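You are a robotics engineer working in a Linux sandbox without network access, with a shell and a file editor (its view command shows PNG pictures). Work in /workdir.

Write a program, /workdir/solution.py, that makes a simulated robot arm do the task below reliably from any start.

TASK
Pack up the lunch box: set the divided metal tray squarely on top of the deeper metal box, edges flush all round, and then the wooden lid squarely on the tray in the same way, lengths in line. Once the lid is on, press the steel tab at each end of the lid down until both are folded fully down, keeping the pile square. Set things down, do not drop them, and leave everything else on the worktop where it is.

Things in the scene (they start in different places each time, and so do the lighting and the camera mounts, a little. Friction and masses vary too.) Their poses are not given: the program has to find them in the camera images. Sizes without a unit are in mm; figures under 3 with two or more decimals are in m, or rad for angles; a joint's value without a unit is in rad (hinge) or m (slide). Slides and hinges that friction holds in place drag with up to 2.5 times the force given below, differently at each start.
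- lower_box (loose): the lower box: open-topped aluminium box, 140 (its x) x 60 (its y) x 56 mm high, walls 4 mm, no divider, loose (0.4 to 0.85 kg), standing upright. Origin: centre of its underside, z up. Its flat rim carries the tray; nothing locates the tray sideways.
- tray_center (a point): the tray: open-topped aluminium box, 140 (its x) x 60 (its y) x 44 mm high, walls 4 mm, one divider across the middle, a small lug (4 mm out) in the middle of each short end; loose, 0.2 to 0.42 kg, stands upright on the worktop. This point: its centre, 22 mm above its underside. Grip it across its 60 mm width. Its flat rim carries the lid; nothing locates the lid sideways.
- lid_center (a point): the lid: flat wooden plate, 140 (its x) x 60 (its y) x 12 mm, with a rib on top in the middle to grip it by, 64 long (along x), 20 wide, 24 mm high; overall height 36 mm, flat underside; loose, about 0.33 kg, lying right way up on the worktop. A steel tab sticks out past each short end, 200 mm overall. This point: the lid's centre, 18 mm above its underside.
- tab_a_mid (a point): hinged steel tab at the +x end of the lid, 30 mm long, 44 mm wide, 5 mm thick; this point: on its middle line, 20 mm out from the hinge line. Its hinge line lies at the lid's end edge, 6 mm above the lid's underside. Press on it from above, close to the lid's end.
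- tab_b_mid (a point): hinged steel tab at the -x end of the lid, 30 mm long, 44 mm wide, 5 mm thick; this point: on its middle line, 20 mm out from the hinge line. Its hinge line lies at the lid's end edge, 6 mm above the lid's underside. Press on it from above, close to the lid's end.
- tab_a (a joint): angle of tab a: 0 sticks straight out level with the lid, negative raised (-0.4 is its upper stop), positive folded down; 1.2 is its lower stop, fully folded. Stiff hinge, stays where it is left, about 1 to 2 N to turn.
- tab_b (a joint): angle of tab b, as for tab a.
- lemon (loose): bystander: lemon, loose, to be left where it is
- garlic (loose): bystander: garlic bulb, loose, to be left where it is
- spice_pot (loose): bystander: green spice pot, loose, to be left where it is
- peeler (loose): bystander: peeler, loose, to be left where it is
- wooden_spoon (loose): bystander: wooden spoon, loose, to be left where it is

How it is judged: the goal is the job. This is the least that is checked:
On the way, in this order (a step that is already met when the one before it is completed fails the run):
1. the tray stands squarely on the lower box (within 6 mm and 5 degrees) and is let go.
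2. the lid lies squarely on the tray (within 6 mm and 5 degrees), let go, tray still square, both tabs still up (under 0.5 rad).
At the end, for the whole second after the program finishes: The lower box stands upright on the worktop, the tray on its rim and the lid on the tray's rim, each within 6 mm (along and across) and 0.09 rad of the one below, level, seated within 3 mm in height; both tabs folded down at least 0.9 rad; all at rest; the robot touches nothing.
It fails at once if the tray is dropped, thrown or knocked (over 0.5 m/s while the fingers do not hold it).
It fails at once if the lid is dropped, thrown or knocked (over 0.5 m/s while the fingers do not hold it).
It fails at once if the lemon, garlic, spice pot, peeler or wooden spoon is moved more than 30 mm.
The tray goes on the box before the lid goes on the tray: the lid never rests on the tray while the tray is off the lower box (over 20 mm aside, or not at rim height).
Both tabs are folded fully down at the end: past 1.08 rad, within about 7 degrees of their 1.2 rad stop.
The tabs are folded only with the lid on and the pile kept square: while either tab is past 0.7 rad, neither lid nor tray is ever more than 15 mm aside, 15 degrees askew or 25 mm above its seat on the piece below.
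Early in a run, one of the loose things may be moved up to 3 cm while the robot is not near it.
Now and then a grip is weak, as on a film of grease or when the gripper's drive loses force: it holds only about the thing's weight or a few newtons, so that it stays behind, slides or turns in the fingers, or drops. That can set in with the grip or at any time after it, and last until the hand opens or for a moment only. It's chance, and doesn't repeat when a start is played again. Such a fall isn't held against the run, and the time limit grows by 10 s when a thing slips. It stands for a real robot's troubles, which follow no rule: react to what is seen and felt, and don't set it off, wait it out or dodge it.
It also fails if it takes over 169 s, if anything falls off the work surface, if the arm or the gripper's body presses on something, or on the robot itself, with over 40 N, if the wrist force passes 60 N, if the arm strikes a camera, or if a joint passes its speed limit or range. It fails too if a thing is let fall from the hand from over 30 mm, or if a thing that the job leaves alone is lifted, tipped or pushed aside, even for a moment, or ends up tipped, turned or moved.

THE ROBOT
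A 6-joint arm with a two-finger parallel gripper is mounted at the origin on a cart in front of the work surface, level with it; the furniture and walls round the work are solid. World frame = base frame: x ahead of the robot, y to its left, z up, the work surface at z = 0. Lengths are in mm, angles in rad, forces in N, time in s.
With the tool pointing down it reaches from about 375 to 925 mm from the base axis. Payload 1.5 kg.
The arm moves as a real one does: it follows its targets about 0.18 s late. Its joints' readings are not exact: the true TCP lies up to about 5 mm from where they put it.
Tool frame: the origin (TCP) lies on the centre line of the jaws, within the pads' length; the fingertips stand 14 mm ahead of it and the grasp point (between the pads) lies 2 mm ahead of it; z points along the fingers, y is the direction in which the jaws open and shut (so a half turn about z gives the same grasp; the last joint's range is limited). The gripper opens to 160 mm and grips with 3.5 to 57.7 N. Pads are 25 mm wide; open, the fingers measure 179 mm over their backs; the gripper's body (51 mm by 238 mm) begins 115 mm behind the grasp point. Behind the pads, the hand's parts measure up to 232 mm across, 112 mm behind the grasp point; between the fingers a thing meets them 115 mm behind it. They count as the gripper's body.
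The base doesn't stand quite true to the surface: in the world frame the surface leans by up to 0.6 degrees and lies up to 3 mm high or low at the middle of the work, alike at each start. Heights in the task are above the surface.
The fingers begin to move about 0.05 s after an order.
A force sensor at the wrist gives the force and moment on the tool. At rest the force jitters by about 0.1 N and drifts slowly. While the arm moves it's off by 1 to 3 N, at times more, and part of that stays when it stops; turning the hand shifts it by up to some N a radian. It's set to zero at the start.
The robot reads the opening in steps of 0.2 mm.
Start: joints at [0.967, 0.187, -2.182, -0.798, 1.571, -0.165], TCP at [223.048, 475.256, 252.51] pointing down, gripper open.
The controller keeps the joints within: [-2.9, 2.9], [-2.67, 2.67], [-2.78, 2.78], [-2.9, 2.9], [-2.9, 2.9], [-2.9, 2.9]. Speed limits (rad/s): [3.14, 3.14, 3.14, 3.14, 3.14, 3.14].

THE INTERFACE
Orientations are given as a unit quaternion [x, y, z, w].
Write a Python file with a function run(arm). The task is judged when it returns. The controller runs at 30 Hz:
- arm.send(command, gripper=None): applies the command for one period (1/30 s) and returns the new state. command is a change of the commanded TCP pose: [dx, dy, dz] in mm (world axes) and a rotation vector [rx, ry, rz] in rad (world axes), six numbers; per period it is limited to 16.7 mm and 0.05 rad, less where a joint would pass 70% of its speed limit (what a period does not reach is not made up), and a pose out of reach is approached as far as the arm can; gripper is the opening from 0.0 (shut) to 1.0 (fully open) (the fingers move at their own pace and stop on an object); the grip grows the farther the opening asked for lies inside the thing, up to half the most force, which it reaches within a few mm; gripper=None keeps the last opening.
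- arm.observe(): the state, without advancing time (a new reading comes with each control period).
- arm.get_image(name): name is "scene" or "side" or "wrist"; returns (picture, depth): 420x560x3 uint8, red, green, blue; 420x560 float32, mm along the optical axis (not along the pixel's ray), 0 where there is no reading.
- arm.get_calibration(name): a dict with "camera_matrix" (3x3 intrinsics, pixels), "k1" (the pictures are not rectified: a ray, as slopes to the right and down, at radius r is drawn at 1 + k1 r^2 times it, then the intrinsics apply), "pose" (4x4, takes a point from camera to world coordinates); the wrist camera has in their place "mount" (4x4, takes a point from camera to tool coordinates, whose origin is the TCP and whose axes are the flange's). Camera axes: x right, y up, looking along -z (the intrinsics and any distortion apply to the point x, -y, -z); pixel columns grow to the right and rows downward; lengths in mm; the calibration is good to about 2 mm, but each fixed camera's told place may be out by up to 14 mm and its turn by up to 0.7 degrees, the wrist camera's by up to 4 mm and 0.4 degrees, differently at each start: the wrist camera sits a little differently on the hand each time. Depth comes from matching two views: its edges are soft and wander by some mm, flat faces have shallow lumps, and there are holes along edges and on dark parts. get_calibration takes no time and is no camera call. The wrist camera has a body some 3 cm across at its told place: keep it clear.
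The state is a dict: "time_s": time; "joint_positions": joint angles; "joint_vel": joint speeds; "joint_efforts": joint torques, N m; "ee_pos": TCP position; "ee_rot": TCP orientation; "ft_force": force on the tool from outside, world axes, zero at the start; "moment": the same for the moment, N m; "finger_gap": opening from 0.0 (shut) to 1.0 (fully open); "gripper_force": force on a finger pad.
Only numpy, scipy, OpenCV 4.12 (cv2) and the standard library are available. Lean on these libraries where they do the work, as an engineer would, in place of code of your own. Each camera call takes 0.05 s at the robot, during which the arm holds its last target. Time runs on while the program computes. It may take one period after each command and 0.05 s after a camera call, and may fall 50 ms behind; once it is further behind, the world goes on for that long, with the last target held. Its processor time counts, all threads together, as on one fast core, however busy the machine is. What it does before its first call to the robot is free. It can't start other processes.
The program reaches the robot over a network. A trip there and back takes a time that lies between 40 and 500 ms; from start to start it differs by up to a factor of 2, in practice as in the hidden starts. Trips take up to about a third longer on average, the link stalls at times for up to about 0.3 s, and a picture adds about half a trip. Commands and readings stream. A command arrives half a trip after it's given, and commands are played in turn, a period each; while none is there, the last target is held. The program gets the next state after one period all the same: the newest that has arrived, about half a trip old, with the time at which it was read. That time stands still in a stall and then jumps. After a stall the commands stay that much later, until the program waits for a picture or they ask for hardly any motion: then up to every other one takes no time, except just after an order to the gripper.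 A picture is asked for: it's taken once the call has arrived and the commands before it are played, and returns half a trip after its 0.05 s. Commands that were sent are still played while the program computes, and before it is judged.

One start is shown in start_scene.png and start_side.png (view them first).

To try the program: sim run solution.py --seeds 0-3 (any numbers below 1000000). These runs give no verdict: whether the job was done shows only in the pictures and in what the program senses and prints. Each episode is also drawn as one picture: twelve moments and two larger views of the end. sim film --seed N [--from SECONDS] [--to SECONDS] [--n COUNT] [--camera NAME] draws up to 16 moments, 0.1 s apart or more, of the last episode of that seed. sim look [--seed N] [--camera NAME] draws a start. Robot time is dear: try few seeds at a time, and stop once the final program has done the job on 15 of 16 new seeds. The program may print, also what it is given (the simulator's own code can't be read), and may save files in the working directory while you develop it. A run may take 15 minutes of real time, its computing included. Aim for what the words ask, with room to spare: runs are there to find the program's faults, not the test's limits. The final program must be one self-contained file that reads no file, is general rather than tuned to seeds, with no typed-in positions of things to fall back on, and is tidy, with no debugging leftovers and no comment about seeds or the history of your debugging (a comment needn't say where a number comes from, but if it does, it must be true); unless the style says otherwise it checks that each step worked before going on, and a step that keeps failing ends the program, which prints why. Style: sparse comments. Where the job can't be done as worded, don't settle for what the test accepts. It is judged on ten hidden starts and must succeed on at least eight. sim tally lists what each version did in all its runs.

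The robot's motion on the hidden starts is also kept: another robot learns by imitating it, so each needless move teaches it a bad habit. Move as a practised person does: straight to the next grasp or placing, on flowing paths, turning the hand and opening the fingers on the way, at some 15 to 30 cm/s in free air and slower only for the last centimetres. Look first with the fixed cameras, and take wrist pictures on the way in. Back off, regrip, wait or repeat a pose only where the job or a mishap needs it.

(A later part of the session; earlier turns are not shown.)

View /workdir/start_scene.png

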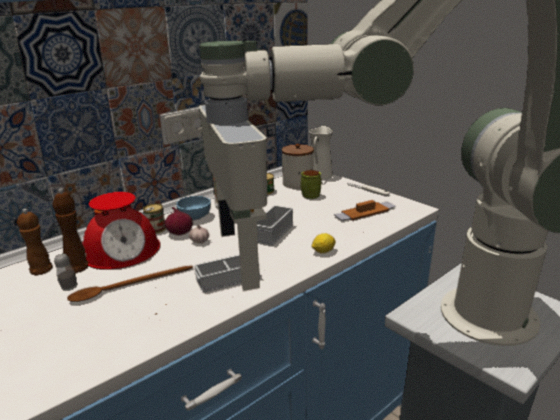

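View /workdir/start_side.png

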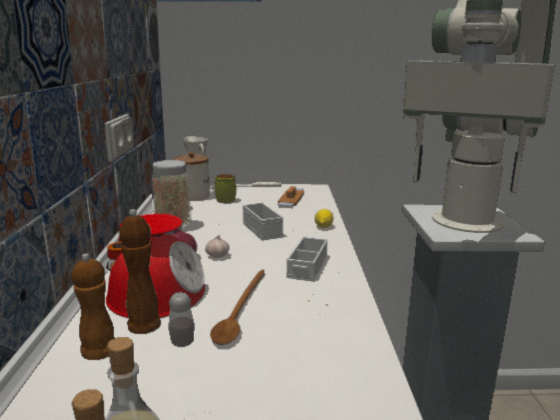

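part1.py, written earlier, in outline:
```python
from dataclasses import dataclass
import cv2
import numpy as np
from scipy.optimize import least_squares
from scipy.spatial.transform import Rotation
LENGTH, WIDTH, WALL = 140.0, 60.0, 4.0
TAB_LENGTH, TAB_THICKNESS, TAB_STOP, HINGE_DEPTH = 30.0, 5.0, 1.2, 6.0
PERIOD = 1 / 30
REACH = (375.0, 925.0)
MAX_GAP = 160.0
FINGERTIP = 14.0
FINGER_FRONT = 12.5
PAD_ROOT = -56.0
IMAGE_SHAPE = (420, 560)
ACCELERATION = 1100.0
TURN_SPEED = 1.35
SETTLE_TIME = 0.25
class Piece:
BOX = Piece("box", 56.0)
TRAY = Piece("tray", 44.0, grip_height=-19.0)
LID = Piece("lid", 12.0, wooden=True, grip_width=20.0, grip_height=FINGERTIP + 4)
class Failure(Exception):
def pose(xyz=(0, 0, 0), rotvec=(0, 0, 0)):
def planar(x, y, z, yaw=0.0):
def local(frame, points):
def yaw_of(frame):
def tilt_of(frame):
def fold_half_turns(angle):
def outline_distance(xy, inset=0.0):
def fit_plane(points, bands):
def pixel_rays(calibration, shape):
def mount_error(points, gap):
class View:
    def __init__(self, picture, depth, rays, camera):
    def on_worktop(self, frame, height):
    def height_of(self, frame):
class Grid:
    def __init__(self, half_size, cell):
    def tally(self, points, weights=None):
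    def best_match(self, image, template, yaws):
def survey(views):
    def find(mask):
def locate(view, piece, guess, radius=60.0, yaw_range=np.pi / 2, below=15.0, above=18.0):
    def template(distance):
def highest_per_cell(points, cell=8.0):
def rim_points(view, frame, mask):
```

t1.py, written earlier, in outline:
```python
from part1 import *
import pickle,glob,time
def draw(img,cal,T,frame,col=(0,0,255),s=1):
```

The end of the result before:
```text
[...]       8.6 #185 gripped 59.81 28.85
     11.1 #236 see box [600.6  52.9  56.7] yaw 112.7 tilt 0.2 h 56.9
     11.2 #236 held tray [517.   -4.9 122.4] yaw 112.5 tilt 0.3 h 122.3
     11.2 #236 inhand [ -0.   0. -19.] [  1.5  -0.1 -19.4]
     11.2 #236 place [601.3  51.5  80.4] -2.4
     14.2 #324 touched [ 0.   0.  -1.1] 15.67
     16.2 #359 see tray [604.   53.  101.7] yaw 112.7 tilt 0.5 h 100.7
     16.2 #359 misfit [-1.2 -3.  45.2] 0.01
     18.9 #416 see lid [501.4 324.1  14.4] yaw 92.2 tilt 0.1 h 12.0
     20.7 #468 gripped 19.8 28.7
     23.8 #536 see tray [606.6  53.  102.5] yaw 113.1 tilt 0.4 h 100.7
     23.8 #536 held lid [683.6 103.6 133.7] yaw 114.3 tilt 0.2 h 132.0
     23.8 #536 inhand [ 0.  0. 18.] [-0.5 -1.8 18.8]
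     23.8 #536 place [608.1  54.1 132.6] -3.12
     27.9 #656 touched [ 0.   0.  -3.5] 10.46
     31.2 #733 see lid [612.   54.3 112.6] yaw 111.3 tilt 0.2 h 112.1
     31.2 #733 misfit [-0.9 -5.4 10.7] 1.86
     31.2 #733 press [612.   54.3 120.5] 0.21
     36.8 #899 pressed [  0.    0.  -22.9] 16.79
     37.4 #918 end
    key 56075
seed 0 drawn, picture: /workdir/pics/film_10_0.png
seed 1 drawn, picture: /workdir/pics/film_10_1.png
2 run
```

```bash
cd /workdir; cat > plot.py <<'E'
import sys,pickle,numpy as np,cv2
from part1 import *
from t1 import draw
import importlib.util
def sheet(key,out='pics/b.png'):
    R=pickle.load(open(f'data/r_{key}.pkl','rb'));ims={}
    for i,name,f,C in R['ev']:
        n,(img,dep),cal,s,_=R['pics'][i]
        if i not in ims: ims[i]=cv2.convertScaleAbs(img[...,::-1].copy(),alpha=1.4)
        if f is not None: draw(ims[i],cal,C,f)
    L=list(ims.values())
    if 'inspect' in R:L.append(cv2.convertScaleAbs(R['pics'][R['inspect'][0]][1][0][...,::-1].copy(),alpha=1.4))
    while len(L)%3:L.append(L[0]*0)
    cv2.imwrite(out,np.vstack([np.hstack(L[i:i+3]) for i in range(0,len(L),3)]))
def table(key,a,b,st=3):
    R=pickle.load(open(f'data/r_{key}.pkl','rb'));z=252.5+np.cumsum([c[2] for c,g,s in R['steps']])
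    np.set_printoptions(precision=1,suppress=True)
    for i in range(a,min(b,len(z)),st):
        c,g,s=R['steps'][i];print(i,f"t{s['time_s']:.2f} cmd {z[i]:.1f} z {s['ee_pos'][2]:.1f}",s['ft_force'],(s['moment']*10),f"ask {g*160:.1f} gap {s['finger_gap']*160:.1f} gf {s['gripper_force']:.1f}")
if __name__=='__main__':
    if len(sys.argv)==2:sheet(sys.argv[1])
    else:table(sys.argv[1],*map(int,sys.argv[2:]))
E
python3 plot.py 56075; python3 plot.py 56075 270 335; python3 plot.py 56075 580 665 4;  python3 plot.py 56075 760 930 4; python3 plot.py 54287 800 960 5
```

View /workdir/pics/b.png

```text
270 t12.40 cmd 82.5 z 99.6 [ 1.4  0.6 -1.1] [ 0.  -0.2 -0.1] ask 45.0 gap 59.8 gf 28.8
273 t12.49 cmd 82.2 z 98.8 [ 0.3  1.7 -1.2] [ 0.5 -0.8 -0.1] ask 45.0 gap 59.8 gf 28.8
276 t12.59 cmd 81.9 z 97.5 [ 2.7  3.2 -1.9] [ 0.9 -1.4 -0.1] ask 45.0 gap 59.8 gf 28.8
279 t12.69 cmd 81.6 z 93.9 [ 1.   1.9 -0.9] [ 0.5 -1.  -0.1] ask 45.0 gap 59.8 gf 28.8
282 t12.79 cmd 81.3 z 88.5 [ 0.2  1.  -2.4] [-0.1  0.2 -0.2] ask 45.0 gap 59.8 gf 28.8
285 t12.88 cmd 81.0 z 85.0 [ 1.2  1.2 -2.5] [-0.3 -0.1 -0.2] ask 45.0 gap 59.8 gf 28.8
288 t12.97 cmd 80.7 z 83.2 [ 0.8  1.5 -2.4] [-0.2  0.  -0.2] ask 45.0 gap 59.8 gf 28.8
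291 t13.06 cmd 80.4 z 83.0 [ 0.8  1.5 -2. ] [ 0.1 -0.3 -0.2] ask 45.0 gap 59.8 gf 28.8
294 t13.16 cmd 80.1 z 82.9 [ 0.4  1.4 -1.6] [-0.2 -0.  -0.2] ask 45.0 gap 59.8 gf 28.8
297 t13.23 cmd 79.8 z 82.8 [ 0.6  1.2 -0.8] [-0.8  0.2 -0.4] ask 45.0 gap 59.8 gf 28.8
300 t13.33 cmd 79.5 z 82.8 [0.2 1.4 0.8] [-0.6  0.7 -0.1] ask 45.0 gap 59.8 gf 28.8
303 t13.51 cmd 79.3 z 82.7 [-1.4  1.5  7. ] [-0.9  7.6 -0.1] ask 45.0 gap 59.8 gf 28.9
306 t13.61 cmd 79.3 z 82.8 [-1.6  1.2  8.7] [-0.9  9.6 -0.2] ask 45.0 gap 59.8 gf 28.9
309 t13.70 cmd 79.3 z 82.8 [-2.1  1.3  9.4] [-0.8 10.7 -0.3] ask 45.0 gap 59.8 gf 28.9
312 t13.80 cmd 79.3 z 82.8 [-2.2  1.3 11. ] [-0.8 11.9 -0.5] ask 45.0 gap 59.8 gf 28.9
315 t13.85 cmd 79.3 z 82.8 [-2.3  1.6 11.3] [-0.6 12.4 -0.2] ask 45.0 gap 59.8 gf 28.9
318 t13.88 cmd 79.3 z 82.8 [-2.4  1.3 12.1] [-0.7 12.9 -0.3] ask 45.0 gap 59.8 gf 28.9
321 t13.98 cmd 79.3 z 82.8 [-2.9  1.6 13.7] [-0.6 14.2 -0.3] ask 45.0 gap 59.8 gf 28.9
324 t14.18 cmd 79.3 z 82.8 [-3.2  1.5 16.1] [-0.3 16.2 -0.4] ask 92.0 gap 59.8 gf 28.9
327 t14.26 cmd 79.3 z 82.8 [-3.5  1.2 16.2] [-0.4 16.6 -0.4] ask 92.0 gap 59.8 gf 28.9
330 t14.40 cmd 79.3 z 82.8 [-3.7  1.5 16.4] [-0.3 17.3 -0.3] ask 92.0 gap 59.8 gf 28.9
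333 t14.50 cmd 81.8 z 82.8 [-3.8  1.6 16.3] [-0.3 17.3 -0.3] ask 92.0 gap 59.8 gf 28.9
580 t25.34 cmd 133.7 z 141.5 [ 0.7  1.2 -3.2] [-0.1 -0.1 -0.2] ask 5.0 gap 19.8 gf 28.7
584 t25.48 cmd 133.3 z 135.9 [ 0.8  1.3 -3.8] [-0.2  0.3 -0.2] ask 5.0 gap 19.8 gf 28.7
588 t25.61 cmd 132.9 z 135.3 [ 1.   1.5 -3.1] [-0.1 -0.1 -0.1] ask 5.0 gap 19.8 gf 28.7
592 t25.75 cmd 132.5 z 135.1 [ 0.9  1.4 -3.4] [-0.2  0.2 -0.2] ask 5.0 gap 19.8 gf 28.7
596 t25.90 cmd 132.1 z 134.4 [ 0.9  1.6 -3.2] [-0.2  0.2 -0.1] ask 5.0 gap 19.8 gf 28.7
600 t26.02 cmd 131.7 z 133.9 [ 0.8  1.3 -3.2] [-0.1  0.1 -0.2] ask 5.0 gap 19.8 gf 28.7
604 t26.17 cmd 131.3 z 133.4 [ 0.8  1.4 -3.3] [-0.1  0.2 -0.2] ask 5.0 gap 19.8 gf 28.7
608 t26.26 cmd 130.9 z 133.1 [ 1.   1.3 -3.4] [-0.2  0.2 -0.1] ask 5.0 gap 19.8 gf 28.7
612 t26.38 cmd 130.5 z 132.7 [ 0.6  1.3 -3.2] [ 0.   0.1 -0.2] ask 5.0 gap 19.8 gf 28.7
616 t26.48 cmd 130.1 z 132.4 [ 0.8  1.4 -3.3] [-0.1  0.1 -0.2] ask 5.0 gap 19.8 gf 28.7
620 t26.67 cmd 129.7 z 131.9 [ 0.8  1.2 -3.1] [-0.1  0.1 -0.1] ask 5.0 gap 19.8 gf 28.7
624 t26.80 cmd 129.3 z 131.7 [ 0.2  1.  -1.6] [-0.1  1.6 -0.2] ask 5.0 gap 19.8 gf 28.7
628 t26.90 cmd 129.2 z 131.7 [-0.   1.5  0.1] [ 0.1  2.6 -0.2] ask 5.0 gap 19.8 gf 28.7
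632 t27.01 cmd 129.2 z 131.7 [-0.6  1.5  1.9] [-0.1  4.5 -0.2] ask 5.0 gap 19.8 gf 28.7
636 t27.20 cmd 129.2 z 131.6 [-1.7  1.3  6.6] [ 0.   8.1 -0.2] ask 5.0 gap 19.8 gf 28.7
640 t27.36 cmd 129.2 z 131.6 [-2.2  1.3  7.9] [ 0.1  9.3 -0. ] ask 5.0 gap 19.8 gf 28.7
644 t27.48 cmd 129.2 z 131.6 [-2.6  1.7  9.1] [ 0.1 10.3  0. ] ask 5.0 gap 19.8 gf 28.7
648 t27.57 cmd 129.2 z 131.6 [-2.6  1.7 10.1] [ 0.1 11.2 -0.2] ask 5.0 gap 19.8 gf 28.7
652 t27.71 cmd 129.2 z 131.6 [-2.8  1.6 10.4] [ 0.1 11.5 -0.2] ask 5.0 gap 19.8 gf 28.7
656 t27.88 cmd 129.2 z 131.6 [-2.8  1.7 10.6] [-0.  12.  -0.1] ask 52.0 gap 19.8 gf 28.8
660 t28.02 cmd 129.2 z 131.6 [-3.2  1.6 10.7] [ 0.1 12.  -0.1] ask 52.0 gap 19.8 gf 28.8
664 t28.10 cmd 129.8 z 131.6 [-3.   1.6 10.7] [ 0.1 12.  -0.2] ask 52.0 gap 19.8 gf 28.8
760 t32.11 cmd 112.2 z 171.9 [-1.4 -0.2  0.8] [-0.1  0.3 -0. ] ask 160.0 gap 160.0 gf 0.0
764 t32.31 cmd 111.7 z 141.7 [-1.4 -0.3 -0.3] [-0.3  0.1 -0.1] ask 160.0 gap 160.0 gf 0.0
768 t32.49 cmd 111.1 z 124.5 [-2.9 -0.   1.3] [-2.1  2.2 -0.8] ask 160.0 gap 160.0 gf 1.1
772 t32.63 cmd 110.6 z 121.9 [-3.1 -1.3  4.5] [-3.3  4.2 -0.4] ask 160.0 gap 160.0 gf 2.2
776 t32.76 cmd 110.1 z 117.9 [-2.7 -1.9  6. ] [-5.4  1.5 -0.8] ask 160.0 gap 160.0 gf 2.8
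780 t32.89 cmd 109.5 z 114.7 [-2.5 -0.7  6.8] [-3.8  3.1 -1.3] ask 160.0 gap 160.0 gf 2.4
784 t33.02 cmd 109.0 z 113.5 [-2.9 -0.9  6.6] [-3.8  3.4 -0.7] ask 160.0 gap 160.0 gf 2.2
788 t33.10 cmd 108.5 z 113.2 [-3.1 -1.   6.3] [-3.6  3.5 -0.8] ask 160.0 gap 160.0 gf 2.2
792 t33.28 cmd 107.9 z 112.5 [-2.4 -1.1  6.4] [-3.6  3.1 -0.6] ask 160.0 gap 160.0 gf 2.1
796 t33.42 cmd 107.4 z 112.0 [-2.7 -0.8  6.2] [-3.4  2.4 -0.4] ask 160.0 gap 160.0 gf 2.1
800 t33.51 cmd 106.9 z 111.7 [-2.5 -1.   6.3] [-3.3  2.4 -0.3] ask 160.0 gap 160.0 gf 2.1
804 t33.63 cmd 106.3 z 111.2 [-2.2 -1.2  6.4] [-3.2  1.8 -0.3] ask 160.0 gap 160.0 gf 2.0
808 t33.83 cmd 105.8 z 110.6 [-2.3 -1.1  6.8] [-2.9  2.7 -0.1] ask 160.0 gap 160.0 gf 2.3
812 t33.96 cmd 105.3 z 110.1 [-2.6 -1.3  7.2] [-2.5  3.   0.3] ask 160.0 gap 160.0 gf 2.4
816 t34.08 cmd 104.7 z 109.7 [-2.3 -1.3  7.3] [-2.2  2.7  0.5] ask 160.0 gap 160.0 gf 2.4
820 t34.23 cmd 104.2 z 109.2 [-2.4 -1.   7.1] [-1.6  2.2  0.3] ask 160.0 gap 160.0 gf 2.4
824 t34.32 cmd 103.7 z 108.9 [-2.  -1.   7.1] [-1.3  1.7  0.2] ask 160.0 gap 160.0 gf 2.3
828 t34.42 cmd 103.1 z 108.5 [-1.9 -0.7  6.6] [-1.1  1.3  0.3] ask 160.0 gap 160.0 gf 2.3
832 t34.63 cmd 102.6 z 107.6 [-1.7 -0.5  7.2] [-0.4  0.6  0.2] ask 160.0 gap 160.0 gf 2.2
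836 t34.77 cmd 102.1 z 107.0 [-1.5 -0.6  6.2] [-0.2  0.3  0.1] ask 160.0 gap 160.0 gf 2.1
840 t34.89 cmd 101.5 z 106.5 [-1.2 -0.6  5.9] [0.1 0.1 0.1] ask 160.0 gap 160.0 gf 2.1
844 t34.96 cmd 101.0 z 106.2 [-1.2 -0.6  6.2] [0.1 0.2 0.1] ask 160.0 gap 160.0 gf 2.0
848 t35.04 cmd 100.5 z 105.8 [-1.1 -0.4  5.7] [-0.  -0.1  0.1] ask 160.0 gap 160.0 gf 2.0
852 t35.28 cmd 99.9 z 104.8 [-1.2 -0.2  5.5] [ 0.2 -0.4  0.2] ask 160.0 gap 160.0 gf 1.9
856 t35.41 cmd 99.4 z 104.2 [-0.8  0.1  5.4] [ 0.3 -0.5 -0. ] ask 160.0 gap 160.0 gf 1.9
860 t35.57 cmd 98.9 z 103.6 [-1.4 -0.1  5.3] [ 0.4 -0.3  0.1] ask 160.0 gap 160.0 gf 1.8
864 t35.66 cmd 98.3 z 103.2 [-1.  -0.1  5.2] [ 0.5 -0.9  0.1] ask 160.0 gap 160.0 gf 1.8
868 t35.83 cmd 97.8 z 101.8 [-0.1  0.8  5.1] [ 1.3 -3.2  0.2] ask 160.0 gap 160.0 gf 1.9
872 t35.95 cmd 97.3 z 101.2 [-0.8  0.3  7. ] [ 2.  -1.7  0.2] ask 160.0 gap 160.0 gf 2.4
876 t36.08 cmd 97.0 z 100.9 [-2.   0.2  8.8] [2.9 2.7 0.2] ask 160.0 gap 160.0 gf 3.1
880 t36.20 cmd 97.0 z 100.6 [-3.6  0.2 10.8] [3.7 6.1 0.4] ask 160.0 gap 160.0 gf 3.8
884 t36.31 cmd 97.0 z 100.3 [-4.1  0.4 11.9] [4.5 8.4 0.7] ask 160.0 gap 160.0 gf 4.4
888 t36.47 cmd 97.0 z 99.9 [-5.4 -0.1 14.2] [ 5.2 11.2  0.8] ask 160.0 gap 160.0 gf 5.0
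892 t36.62 cmd 97.0 z 99.5 [-5.9  0.3 15. ] [ 6.1 13.3  1.3] ask 160.0 gap 160.0 gf 5.7
896 t36.75 cmd 97.0 z 99.3 [-6.5 -0.1 17.2] [ 6.8 15.7  1.4] ask 160.0 gap 160.0 gf 6.2
900 t36.88 cmd 99.4 z 99.2 [-6.7 -0.1 16.9] [ 7.  15.3  1.2] ask 160.0 gap 160.0 gf 6.2
904 t37.01 cmd 117.1 z 99.2 [-6.8  0.  17.4] [ 6.9 15.7  1.2] ask 160.0 gap 160.0 gf 6.3
908 t37.16 cmd 144.5 z 99.2 [-6.9  0.1 17.4] [ 7.  15.8  1.2] ask 160.0 gap 160.0 gf 6.3
912 t37.30 cmd 169.1 z 99.2 [-6.8  0.  17.3] [ 7.  15.8  1.3] ask 160.0 gap 160.0 gf 6.3
916 t37.38 cmd 179.9 z 99.2 [-6.6  0.1 17.2] [ 6.9 15.8  1.2] ask 160.0 gap 160.0 gf 6.3
920 t37.51 cmd 177.8 z 99.2 [-6.7 -0.2 17.2] [ 7.  15.8  1.4] ask 160.0 gap 160.0 gf 6.3
924 t37.67 cmd 169.4 z 100.5 [-1.9 -0.6 -2.5] [-1.3  1.1 -0.1] ask 160.0 gap 160.0 gf 0.1
928 t37.81 cmd 158.8 z 120.5 [-1.2  0.1 -0.1] [-0.3 -0.2  0. ] ask 160.0 gap 160.0 gf 0.0
800 t34.27 cmd 112.5 z 152.1 [ 1.4 -3.5 -2. ] [-1.3  0.1 -0.3] ask 160.0 gap 160.0 gf 0.0
805 t34.39 cmd 111.9 z 142.7 [ 1.3 -4.1  0.6] [-1.3 -1.  -0.3] ask 160.0 gap 160.0 gf 0.0
810 t34.62 cmd 111.3 z 124.3 [ 1.5 -3.2 -0.1] [-1.2 -0.5 -0.4] ask 160.0 gap 160.0 gf 0.0
815 t34.78 cmd 110.6 z 120.1 [ 1.3 -1.3  5.5] [ 1.8  3.1 -0.5] ask 160.0 gap 160.0 gf 2.6
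820 t34.91 cmd 109.9 z 116.8 [ 1.4 -1.4  5.5] [ 1.3  0.7 -0.7] ask 160.0 gap 160.0 gf 2.8
825 t35.12 cmd 109.3 z 114.2 [ 1.4 -2.3  6.6] [1.  2.8 0.1] ask 160.0 gap 160.0 gf 2.5
830 t35.18 cmd 108.6 z 113.8 [ 0.8 -2.   6.8] [0.7 3.2 0.2] ask 160.0 gap 160.0 gf 2.4
835 t35.35 cmd 107.9 z 113.1 [ 0.9 -2.2  7.3] [ 0.7  3.2 -0. ] ask 160.0 gap 160.0 gf 2.4
840 t35.61 cmd 107.3 z 112.2 [ 0.9 -2.4  6.8] [ 0.4  2.7 -0.4] ask 160.0 gap 160.0 gf 2.4
845 t35.77 cmd 106.6 z 111.5 [ 1.4 -2.2  6.6] [ 0.1  2.4 -0.4] ask 160.0 gap 160.0 gf 2.3
850 t35.93 cmd 105.9 z 110.9 [ 0.9 -2.6  6.8] [-0.4  2.2 -0.3] ask 160.0 gap 160.0 gf 2.3
855 t36.05 cmd 105.3 z 110.5 [ 1.4 -2.7  6.9] [-0.5  1.8 -0.5] ask 160.0 gap 160.0 gf 2.3
860 t36.22 cmd 104.6 z 109.9 [ 1.3 -2.9  6.7] [-0.7  1.4 -0.5] ask 160.0 gap 160.0 gf 2.2
865 t36.44 cmd 103.9 z 109.0 [ 1.5 -2.7  6.3] [-0.8  1.  -0.3] ask 160.0 gap 160.0 gf 2.2
870 t36.58 cmd 103.3 z 108.4 [ 1.8 -2.8  6.4] [-1.   0.6 -0.4] ask 160.0 gap 160.0 gf 2.1
875 t36.76 cmd 102.6 z 107.7 [ 1.8 -2.8  6.1] [-1.3  0.3 -0.3] ask 160.0 gap 160.0 gf 2.1
880 t36.95 cmd 101.9 z 107.0 [ 2.4 -2.7  6.1] [-1.4  0.  -0.3] ask 160.0 gap 160.0 gf 2.0
885 t37.09 cmd 101.3 z 106.4 [ 2.3 -3.1  5.8] [-1.6 -0.2 -0.5] ask 160.0 gap 160.0 gf 1.9
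890 t37.26 cmd 100.6 z 105.7 [ 2.3 -3.3  6. ] [-1.7 -0.4 -0.4] ask 160.0 gap 160.0 gf 1.9
895 t37.38 cmd 99.9 z 105.2 [ 2.4 -3.4  5.8] [-1.7 -0.5 -0.4] ask 160.0 gap 160.0 gf 1.9
900 t37.55 cmd 99.3 z 104.5 [ 2.3 -3.4  5.7] [-0.8 -0.3 -0.3] ask 160.0 gap 160.0 gf 2.0
905 t37.75 cmd 98.6 z 103.8 [ 2.1 -3.2  6.2] [-0.2 -0.2 -0.5] ask 160.0 gap 160.0 gf 2.1
910 t37.92 cmd 97.9 z 103.1 [ 2.2 -3.2  6.1] [-0.1 -0.7 -0.4] ask 160.0 gap 160.0 gf 2.1
915 t38.08 cmd 97.5 z 102.5 [ 2.2 -2.6  6. ] [-0.1 -0.8 -0.5] ask 160.0 gap 160.0 gf 2.0
920 t38.27 cmd 97.5 z 101.6 [ 2.4 -2.9  5.2] [-0.2 -1.2 -0.6] ask 160.0 gap 160.0 gf 1.9
925 t38.44 cmd 97.5 z 100.9 [ 2.8 -3.   5.5] [-0.2 -1.4 -0.5] ask 160.0 gap 160.0 gf 1.9
930 t38.59 cmd 97.5 z 100.3 [ 2.5 -2.9  5.4] [ 0.1 -1.  -0.6] ask 160.0 gap 160.0 gf 2.0
935 t38.76 cmd 97.5 z 99.7 [ 2.3 -2.4  6.5] [ 1.2 -0.4 -0.5] ask 160.0 gap 160.0 gf 2.3
940 t38.94 cmd 102.9 z 99.4 [ 1.8 -1.9  7. ] [ 2.3  0.8 -0.4] ask 160.0 gap 160.0 gf 2.6
945 t39.08 cmd 130.9 z 99.4 [ 1.8 -2.1  7. ] [ 2.3  0.6 -0.5] ask 160.0 gap 160.0 gf 2.6
950 t39.21 cmd 164.5 z 99.4 [ 1.6 -2.   7.2] [ 2.3  0.5 -0.5] ask 160.0 gap 160.0 gf 2.6
955 t39.38 cmd 180.4 z 99.4 [ 1.5 -1.9  7.3] [ 2.2  0.7 -0.4] ask 160.0 gap 160.0 gf 2.6
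```

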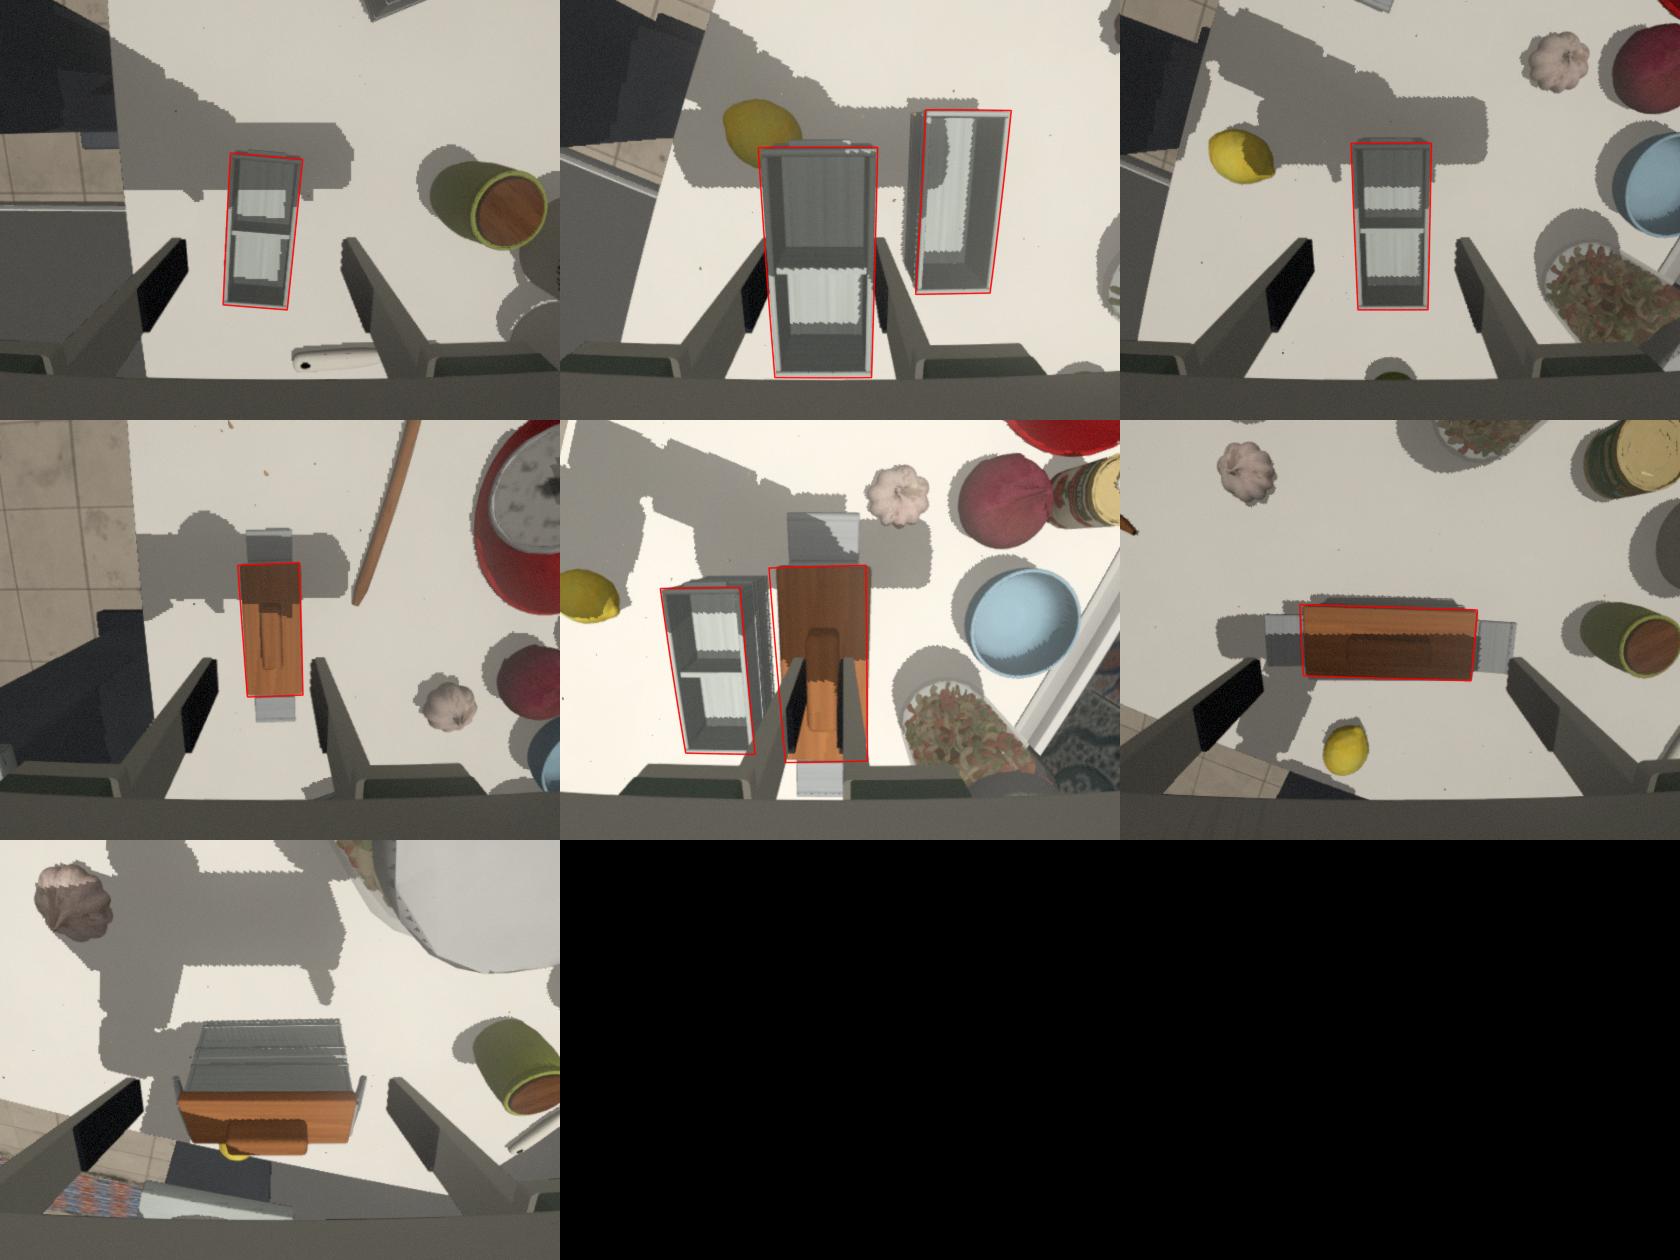

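```bash
cd /workdir; cat > zoom.py <<'E'
import sys,pickle
from t1 import *
out=[]
for key in sys.argv[1:]:
    R=pickle.load(open(f'data/r_{key}.pkl','rb'))
    for i,name,f,C in R['ev']:
        if f is None: continue
        n,(img,dep),cal,s,_=R['pics'][i]
        im=cv2.resize(cv2.convertScaleAbs(img[...,::-1].copy(),alpha=1.5),None,fx=2.5,fy=2.5,interpolation=cv2.INTER_CUBIC);u=draw(im,cal,C,f,s=2.5)*2.5
        out.append(cv2.getRectSubPix(im,(480,620),u.astype(float)))
while len(out)%4:out.append(out[0]*0)
cv2.imwrite('pics/b.png',np.vstack([np.hstack(out[i:i+4]) for i in range(0,len(out),4)]))
E
python3 zoom.py 56075
```

View /workdir/pics/b.png

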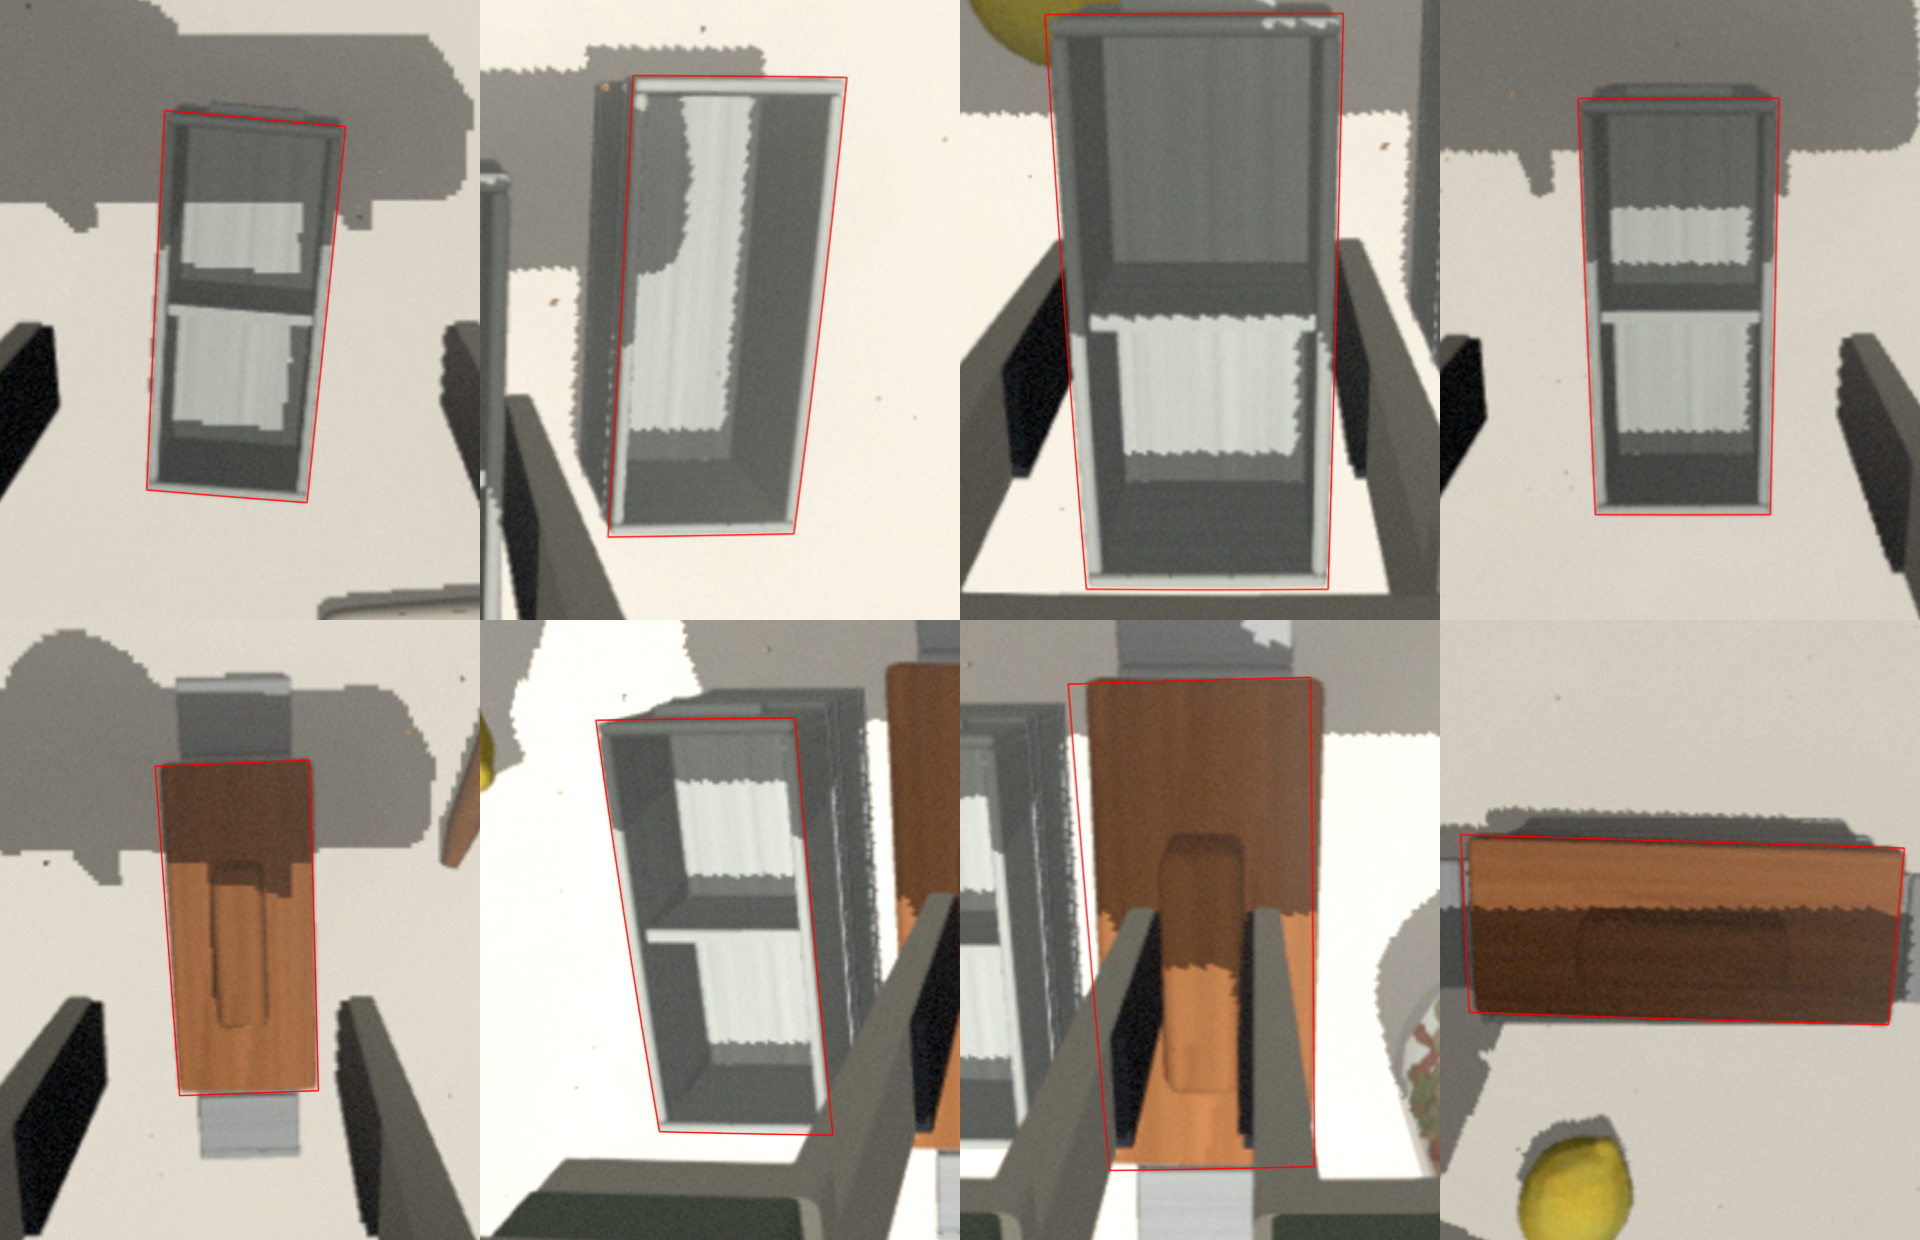

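```bash
cd /workdir; cat > walls.py <<'E'
import sys,pickle
from t1 import *
np.set_printoptions(precision=2)
def walls(v,F):
    p=local(F,v.points[v.valid]);o=local(F,v.origin);h=p[:,2]+v.height_of(F);res=[]
    for ax,half,oth in((1,30,55),(0,70,22)):
        if abs(o[ax])<half+20: continue
        sg=np.sign(o[ax]);r=[]
        for lo,hi in((8,28),(30,50),(61,76),(77,94),(102,110)):
            m=(h>lo)&(h<hi)&(abs(sg*p[:,ax]-half)<8)&(abs(p[:,1-ax])<oth)
            r.append(np.median(p[m,ax])-sg*half if m.sum()>10 else np.nan)
        res.append(('xy'[ax],sg,np.array(r)))
    return res
if __name__=='__main__':
  for key in sys.argv[1:]:
    R=pickle.load(open(f'data/r_{key}.pkl','rb'));ev=R['ev']+[(R['inspect'][0],'insp',R['inspect'][2],R['inspect'][1])]
    for i,name,f,C in ev:
        n,(img,dep),cal,s,k=R['pics'][i];v=View(img,dep,pixel_rays(cal,dep.shape),C)
        s2=R['steps'][min(k+8,len(R['steps'])-1)][2]
        print(name,s['ee_pos'],s2['ee_pos']-s['ee_pos'],np.round(s['joint_vel'],3)*100,'n',np.degrees(v.worktop[:2,2]),'z',v.on_worktop(f,0)[2,3].round(1),walls(v,v.on_worktop(f,v.height_of(f))))
E
python3 walls.py 56075 54287
```

```text
tray [ 509.2  -199.22  129.81] [ 0.02 -0.14 -0.03] [-0.2  0.2  0.   0.1  0.1  0.1] n [0.28 0.06] z -0.5 [('x', np.float64(1.0), array([ 0.85, -1.57,   nan,   nan,   nan]))]
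box [517.67  -6.3  102.96] [ 0.12  0.63 -0.01] [ 0.5  0.   0.2 -0.  -0.1 -0. ] n [0.15 0.05] z -0.1 [('y', np.float64(1.0), array([-0.71, -0.73,   nan,   nan,   nan]))]
tray [517.67  -6.3  102.96] [ 0.12  0.63 -0.01] [ 0.5  0.   0.2 -0.  -0.1 -0. ] n [0.15 0.05] z 0.1 []
tray [600.92  52.27 163.79] [ 0.43 -0.03  0.87] [ 0.1 -0.6  0.3  0.1  0.1 -0.2] n [0.15 0.05] z 1.0 []
lid [500.75 329.51 151.14] [-0.21  0.4  -0.08] [0.3 0.  0.2 0.1 0.1 0.2] n [ 0.02 -0.08] z 2.5 []
tray [685.12 104.72 152.56] [ 0.48 -0.65  0.06] [-0.3  0.3  0.7  0.1 -0.4 -0.4] n [-0.01  0.02] z 1.8 [('y', np.float64(-1.0), array([3.43, 3.32, 0.86, 1.08,  nan])), ('x', np.float64(1.0), array([ 0.29,  0.03, -0.34,  0.22,   nan]))]
lid [685.12 104.72 152.56] [ 0.48 -0.65  0.06] [-0.3  0.3  0.7  0.1 -0.4 -0.4] n [-0.01  0.02] z 1.8 []
lid [607.31  52.28 179.47] [-0.17 -0.03 -0.58] [-0.1  0.2 -0.1  0.1 -0.   0.3] n [ 0.14 -0.1 ] z 0.5 [('y', np.float64(-1.0), array([ nan, 7.79, 6.4 , 4.1 , 1.69]))]
insp [671.11  78.51 146.32] [-60.07 -23.6   28.11] [ 0.1 -0.4  7.8  8.4 -1.8  1.4] n [0.46 0.22] z 2.7 [('y', np.float64(-1.0), array([7.62, 7.65,  nan,  nan, 4.3 ]))]
tray [635.13  88.76 129.82] [ 0.06 -0.13 -0.04] [-0.1  0.1  0.1 -0.1  0.1 -0.1] n [0.33 0.03] z 2.3 []
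box [ 593.63 -172.11  102.89] [-0.05 -0.41  0.02] [-0.6 -0.1  0.1 -0.1  0.1  0.1] n [ 0.43 -0.09] z 1.7 [('y', np.float64(-1.0), array([ 0.94,  0.91, -3.37, -5.32,   nan])), ('x', np.float64(1.0), array([-0.51, -0.92,   nan,   nan,   nan]))]
tray [ 593.63 -172.11  102.89] [-0.05 -0.41  0.02] [-0.6 -0.1  0.1 -0.1  0.1  0.1] n [ 0.43 -0.09] z 1.0 []
tray [ 502.22 -157.6   165.44] [ 0.65 -0.32  1.09] [-0.  -0.6  0.6  0.4  0.   0. ] n [ 0.7  -0.24] z 1.3 []
lid [512.91 299.42 151.35] [-0.05  0.24 -0.01] [0.3 0.1 0.1 0.3 0.  0. ] n [ 0.23 -0.23] z 3.7 [('x', np.float64(1.0), array([-0.6,  nan,  nan,  nan,  nan]))]
tray [ 423.2  -101.83  154.57] [-0.12 -0.59  0.03] [-0.4  0.  -0.1 -0.1 -0.2 -0.6] n [ 0.47 -0.11] z 0.4 [('y', np.float64(1.0), array([ 0.88,  0.89, -1.  , -1.16,   nan])), ('x', np.float64(1.0), array([-0.03,  0.07,  0.88,  0.04,   nan]))]
lid [ 423.2  -101.83  154.57] [-0.12 -0.59  0.03] [-0.4  0.  -0.1 -0.1 -0.2 -0.6] n [ 0.47 -0.11] z 1.1 []
lid [ 501.54 -157.88  177.56] [-0.13  0.07 -0.43] [ 0.   0.4 -0.  -0.1 -0.1  0.1] n [ 0.06 -0.34] z 0.7 [('y', np.float64(-1.0), array([5.84, 5.74, 4.4 , 3.94, 2.18]))]
insp [ 567.62 -189.08  150.63] [-54.79  24.78  22.41] [ 0.4 -0.   1.5  0.9  0.1  0.1] n [ 0.33 -0.28] z 4.0 [('y', np.float64(-1.0), array([3.32, 3.11, 2.46, 2.48, 0.06]))]
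```

```bash
cd /workdir; cat > trk.py <<'E'
import sys,pickle
from t1 import *
np.set_printoptions(precision=1)
key,a,b,st=sys.argv[1],*map(int,sys.argv[2:])
R=pickle.load(open(f'data/r_{key}.pkl','rb'))
for i in range(a,b,st):
    c,g,s=R['steps'][i];M=Rotation.from_quat(s['ee_rot']).as_matrix()
    print(i,f"{s['time_s']:.2f}",c[:3]*30,s['ee_pos'],np.degrees(M[:2,2]).round(2)*10,round(np.degrees(yaw_of(M)),1),s['ft_force'],round(s['finger_gap']*160,1))
E
python3 trk.py 56075 236 360 4; python3 trk.py 54287 215 362 5;python3 trk.py 56075 536 700 6
```

```text
236 11.20 [15.  10.4 -0.8] [517.7  -6.1 103. ] [-0.1 -0.2] 112.4 [ 0.9  1.3 -2.4] 59.8
240 11.38 [124.7  86.3  -6.7] [517.8  -5.8 102.9] [-0.1 -0.1] 112.5 [ 0.9  1.1 -2.4] 59.8
244 11.52 [188.  130.  -10.2] [517.8  -5.7 103. ] [-0.  -0.1] 112.5 [ 0.9  1.  -2.4] 59.8
248 11.64 [181.3 125.4  -9.8] [517.8  -5.6 103. ] [-0.  -0.1] 112.5 [ 1.   1.1 -2.5] 59.8
252 11.77 [107.2  74.1 -13.6] [517.8  -5.6 103. ] [-0.  -0.1] 112.5 [ 0.9  1.1 -2.4] 59.8
256 11.90 [  1.1   0.8 -42.5] [519.6  -4.6 103. ] [ 0.3 -0.4] 112.5 [-0.3  1.  -1.4] 59.8
260 12.07 [  0.    0.  -47.6] [525.9  -0.6 102.8] [ 0.6 -0.4] 112.5 [ 0.1  0.4 -2.3] 59.8
264 12.18 [  0.    0.  -19.6] [533.8   6.1 101.2] [-2.   0.1] 112.5 [-1.5  1.1 -2.4] 59.8
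268 12.34 [ 0.  0. -3.] [559.4  23.1 100.2] [-1.2  0.1] 112.6 [ 1.7  0.1 -3. ] 59.8
272 12.46 [ 0.  0. -3.] [579.1  36.9  99.1] [-1.1  0.3] 112.7 [ 1.3  2.1 -1.7] 59.8
276 12.59 [ 0.  0. -3.] [595.5  48.4  97.5] [-0.   0.4] 112.9 [ 2.7  3.2 -1.9] 59.8
280 12.72 [ 0.  0. -3.] [599.3  51.8  92.1] [-2.3  0. ] 112.8 [ 0.6  0.6 -1.5] 59.8
284 12.86 [ 0.  0. -3.] [599.4  51.8  85.8] [-3.8 -0.1] 112.7 [ 0.7  1.4 -2.8] 59.8
288 12.97 [ 0.  0. -3.] [600.1  51.8  83.2] [-3.2 -0.2] 112.7 [ 0.8  1.5 -2.4] 59.8
292 13.09 [ 0.  0. -3.] [601.2  51.8  82.9] [-1.6 -0.4] 112.7 [ 0.6  1.7 -1.8] 59.8
296 13.21 [ 0.  0. -3.] [601.6  51.9  82.8] [-0.9 -0.5] 112.7 [ 0.3  1.3 -0.5] 59.8
300 13.33 [ 0.  0. -3.] [602.   52.   82.8] [-0.2 -0.5] 112.7 [0.2 1.4 0.8] 59.8
304 13.54 [0. 0. 0.] [602.7  52.   82.7] [ 0.8 -0.8] 112.7 [-1.5  1.5  7.6] 59.8
308 13.68 [0. 0. 0.] [603.   52.   82.8] [ 1.5 -0.8] 112.7 [-1.9  1.2  9.4] 59.8
312 13.80 [0. 0. 0.] [603.4  52.   82.8] [ 2.1 -0.8] 112.7 [-2.2  1.3 11. ] 59.8
316 13.85 [0. 0. 0.] [603.6  52.   82.8] [ 2.4 -0.8] 112.7 [-2.3  1.6 11.3] 59.8
320 13.95 [0. 0. 0.] [603.9  52.   82.8] [ 2.9 -0.9] 112.7 [-3.   1.5 13. ] 59.8
324 14.18 [0. 0. 0.] [604.5  52.   82.8] [ 4.  -0.9] 112.7 [-3.2  1.5 16.1] 59.8
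328 14.29 [0. 0. 0.] [604.6  52.   82.8] [ 4.1 -0.9] 112.7 [-3.4  1.8 16.4] 59.8
332 14.47 [ 0.   0.  18.3] [604.6  52.   82.8] [ 4.2 -0.9] 112.7 [-3.8  1.6 16.3] 59.8
336 14.57 [  0.    0.  149.4] [604.6  52.   82.8] [ 4.2 -0.9] 112.7 [-4.   1.4 16.5] 59.8
340 14.71 [  0.    0.  214.7] [604.6  52.   82.8] [ 4.2 -0.9] 112.7 [-3.7  1.5 16.3] 59.8
344 14.88 [  0.    0.  185.5] [602.   52.2  79.9] [-0.4 -0.3] 112.7 [-0.2  1.  -1.1] 69.5
348 14.98 [ 0.   0.  74.6] [602.5  52.2  80. ] [ 0.1 -0.4] 112.8 [1.1 1.2 0.8] 87.7
352 15.07 [0. 0. 0.] [602.   52.2  79.5] [-0.6 -0.3] 112.8 [ 0.8  1.3 -0.2] 91.3
356 15.26 [0. 0. 0.] [599.5  52.3  83. ] [-5.2 -0.1] 112.7 [ 0.4  2.  -2.3] 91.9
215 10.93 [-18.1   2.9  -0.4] [ 593.6 -172.3  102.9] [-0.1  0.2] 67.5 [-0.3  0.2 -3.6] 59.8
220 11.03 [-173.1   28.2   -3.4] [ 593.6 -172.5  102.9] [-0.1  0.1] 67.5 [-0.2  0.1 -3.5] 59.8
225 11.19 [-219.1   35.7   -4.3] [ 593.6 -172.5  102.9] [-0.   0.1] 67.5 [-0.4  0.3 -3.5] 59.8
230 11.43 [-127.    20.7  -10.6] [ 593.6 -172.6  102.9] [-0.   0.1] 67.5 [-0.2  0.1 -3.7] 59.8
235 11.57 [  0.    0.  -47.2] [ 593.6 -172.6  102.9] [-0.1  0.1] 67.5 [-0.2  0.2 -3.6] 59.8
240 11.76 [  0.    0.  -36.8] [ 582.4 -171.   102.6] [ 0.1 -0.1] 67.1 [ 1.5 -1.  -2.9] 59.8
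245 11.93 [ 0.  0. -3.] [ 551.3 -166.   102. ] [-1.8  0.2] 66.2 [ 2.2 -1.6 -3.3] 59.8
250 12.09 [ 0.  0. -3.] [ 521.1 -161.1  101.3] [-3.9  0.5] 65.3 [-0.3  0.5 -3.9] 59.8
255 12.24 [ 0.  0. -3.] [ 507.  -158.8   98.9] [-3.9  0.4] 64.9 [-1.2  0.9 -3.7] 59.8
260 12.33 [ 0.  0. -3.] [ 506.  -159.    96.1] [-2.1 -0.3] 64.8 [ 0.3  0.5 -2.3] 59.8
265 12.57 [ 0.  0. -3.] [ 503.3 -157.9   86.2] [-4.8  1. ] 64.8 [-0.2  0.9 -4. ] 59.8
270 12.76 [ 0.  0. -3.] [ 503.6 -158.1   85.6] [-3.7  0.4] 64.8 [-0.1  0.1 -3.2] 59.8
275 12.93 [ 0.  0. -3.] [ 503.4 -158.    85. ] [-3.9  0.5] 64.8 [-0.  -0.1 -3.5] 59.8
280 13.07 [ 0.  0. -3.] [ 503.2 -158.    84.4] [-4.1  0.6] 64.8 [ 0.3  0.1 -3.5] 59.8
285 13.22 [ 0.  0. -3.] [ 503.1 -157.9   83.9] [-4.2  0.7] 64.8 [-0.1 -0.  -3.2] 59.8
290 13.38 [ 0.  0. -3.] [ 503.1 -157.9   83.4] [-4.2  0.7] 64.8 [-0.1  0.  -3.6] 59.8
295 13.50 [ 0.  0. -3.] [ 503.1 -157.9   83.1] [-4.2  0.7] 64.8 [-0.3  0.1 -3.4] 59.8
300 13.73 [ 0.  0. -3.] [ 503.5 -158.1   82.9] [-3.4  0.4] 64.8 [-0.6  0.3 -0.5] 59.8
305 13.93 [0. 0. 0.] [ 504.  -158.3   82.8] [-2.6 -0.1] 64.8 [-1.6  0.9  4.2] 59.8
310 14.07 [0. 0. 0.] [ 504.1 -158.4   82.4] [-2.5 -0.1] 64.8 [-0.8  0.7  4.8] 59.8
315 14.26 [0. 0. 0.] [ 504.1 -158.4   81.7] [-2.7 -0. ] 64.8 [ 0.4 -0.3  4.5] 59.8
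320 14.43 [0. 0. 0.] [ 504.1 -158.4   81.1] [-2.8  0. ] 64.8 [ 1.4 -0.7  4.5] 59.8
325 14.57 [0. 0. 0.] [ 503.5 -158.1   80.3] [-3.5  0.4] 64.8 [ 1.3 -0.8  4.7] 59.8
330 14.76 [0. 0. 0.] [ 503.3 -158.    79.8] [-3.9  0.6] 64.8 [ 1.4 -0.7  4.4] 59.8
335 14.93 [ 0.   0.  18.3] [ 503.3 -158.    79.8] [-3.9  0.6] 64.8 [ 1.6 -0.7  4.4] 59.8
340 15.09 [  0.    0.  174.1] [ 503.2 -158.    79.8] [-4.   0.6] 64.8 [ 1.3 -0.5  4.5] 59.8
345 15.23 [  0.    0.  214.8] [ 502.9 -157.9   79.6] [-4.6  0.8] 64.8 [ 1.7 -0.5  1.3] 60.6
350 15.39 [  0.    0.  113.4] [ 500.9 -156.9   77.9] [-7.5  2.2] 64.8 [ 0.1 -0.3  0.1] 86.0
355 15.59 [0. 0. 0.] [ 500.8 -156.8   77.8] [-7.7  2.3] 64.8 [-0.  -0.3  0.2] 91.9
360 15.77 [0. 0. 0.] [ 499.4 -156.1   84.9] [-10.4   3.7] 64.8 [ 0.3  0.1 -1.5] 92.1
536 23.88 [-15.3 -10.1  -0.4] [685.3 104.5 152.6] [-1.8 -0.4] 112.8 [ 0.8  1.5 -3.2] 19.8
542 24.09 [-163.8 -107.7   -4.2] [685.6 104.1 152.6] [-1.7 -0.5] 112.8 [ 0.8  1.5 -3.4] 19.8
548 24.30 [-168.  -110.5   -4.3] [685.6 104.  152.6] [-1.6 -0.5] 112.8 [ 0.8  1.3 -3.1] 19.8
554 24.48 [-24.3 -16.  -36.3] [685.6 103.9 152.6] [-1.6 -0.4] 112.8 [ 1.5  1.9 -3.3] 19.8
560 24.64 [  0.    0.  -43.4] [678.3  99.3 151.9] [-1.4 -0.2] 112.7 [ 1.9  2.5 -4.2] 19.8
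566 24.77 [ 0.  0. -3.] [661.   87.6 151.7] [-1.  -0.4] 112.4 [ 3.3  2.5 -5. ] 19.8
572 24.98 [ 0.  0. -3.] [627.8  65.2 151.3] [-0.6 -0.8] 111.9 [ 1.  -0.7 -4.8] 19.8
578 25.26 [ 0.  0. -3.] [610.8  53.6 145.4] [ 2.1 -0.7] 111.6 [ 1.   1.1 -2.6] 19.8
584 25.48 [ 0.  0. -3.] [608.6  53.6 135.9] [-0.6 -0.3] 111.6 [ 0.8  1.3 -3.8] 19.8
590 25.68 [ 0.  0. -3.] [609.2  53.5 135.3] [ 1.  -0.4] 111.6 [ 1.   1.2 -3.1] 19.8
596 25.90 [ 0.  0. -3.] [608.8  53.4 134.4] [ 0.6 -0.3] 111.6 [ 0.9  1.6 -3.2] 19.8
602 26.08 [ 0.  0. -3.] [608.8  53.3 133.7] [ 0.5 -0.3] 111.6 [ 1.1  1.3 -3.1] 19.8
608 26.26 [ 0.  0. -3.] [608.7  53.3 133.1] [ 0.4 -0.3] 111.6 [ 1.   1.3 -3.4] 19.8
614 26.42 [ 0.  0. -3.] [608.7  53.3 132.6] [ 0.4 -0.3] 111.6 [ 0.6  1.2 -3.4] 19.8
620 26.67 [ 0.  0. -3.] [608.7  53.3 131.9] [ 0.4 -0.3] 111.6 [ 0.8  1.2 -3.1] 19.8
626 26.80 [0. 0. 0.] [608.9  53.3 131.7] [ 0.7 -0.3] 111.6 [ 0.2  1.  -1.6] 19.8
632 27.01 [0. 0. 0.] [609.4  53.3 131.7] [ 1.7 -0.4] 111.6 [-0.6  1.5  1.9] 19.8
638 27.29 [0. 0. 0.] [610.   53.3 131.6] [ 2.8 -0.5] 111.6 [-1.9  1.5  7.2] 19.8
644 27.48 [0. 0. 0.] [610.4  53.3 131.6] [ 3.5 -0.6] 111.6 [-2.6  1.7  9.1] 19.8
650 27.64 [0. 0. 0.] [610.7  53.2 131.6] [ 4.1 -0.6] 111.6 [-2.7  1.6 10.1] 19.8
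656 27.88 [0. 0. 0.] [610.8  53.2 131.6] [ 4.1 -0.6] 111.6 [-2.8  1.7 10.6] 19.8
662 28.03 [0. 0. 0.] [610.8  53.2 131.6] [ 4.1 -0.6] 111.6 [-3.   1.6 10.7] 19.8
668 28.27 [  0.    0.  138.6] [610.8  53.2 131.6] [ 4.1 -0.6] 111.6 [-3.   1.5 10.6] 19.8
674 28.43 [ -0.3  -0.2 119.8] [610.8  53.2 131.6] [ 4.1 -0.6] 111.6 [0.9 0.5 3.7] 20.2
680 28.68 [-0.7 -0.5 -0. ] [608.9  53.3 129.2] [ 0.8 -0.3] 111.6 [ 0.7  1.1 -0.1] 50.9
686 28.90 [-1.  -0.8 -0. ] [605.7  53.4 132.6] [-4.8  0. ] 111.6 [ 0.4  0.9 -1.5] 52.1
692 29.07 [-1.3 -0.9 -0. ] [608.6  53.3 157.3] [ 0.4 -0.3] 111.2 [ 1.4  1.1 -0.7] 53.3
698 29.30 [-1.3 -0.9 -0. ] [609.5  53.2 178.7] [ 3.1 -0.4] 106.6 [0.3 0.8 0. ] 61.6
```

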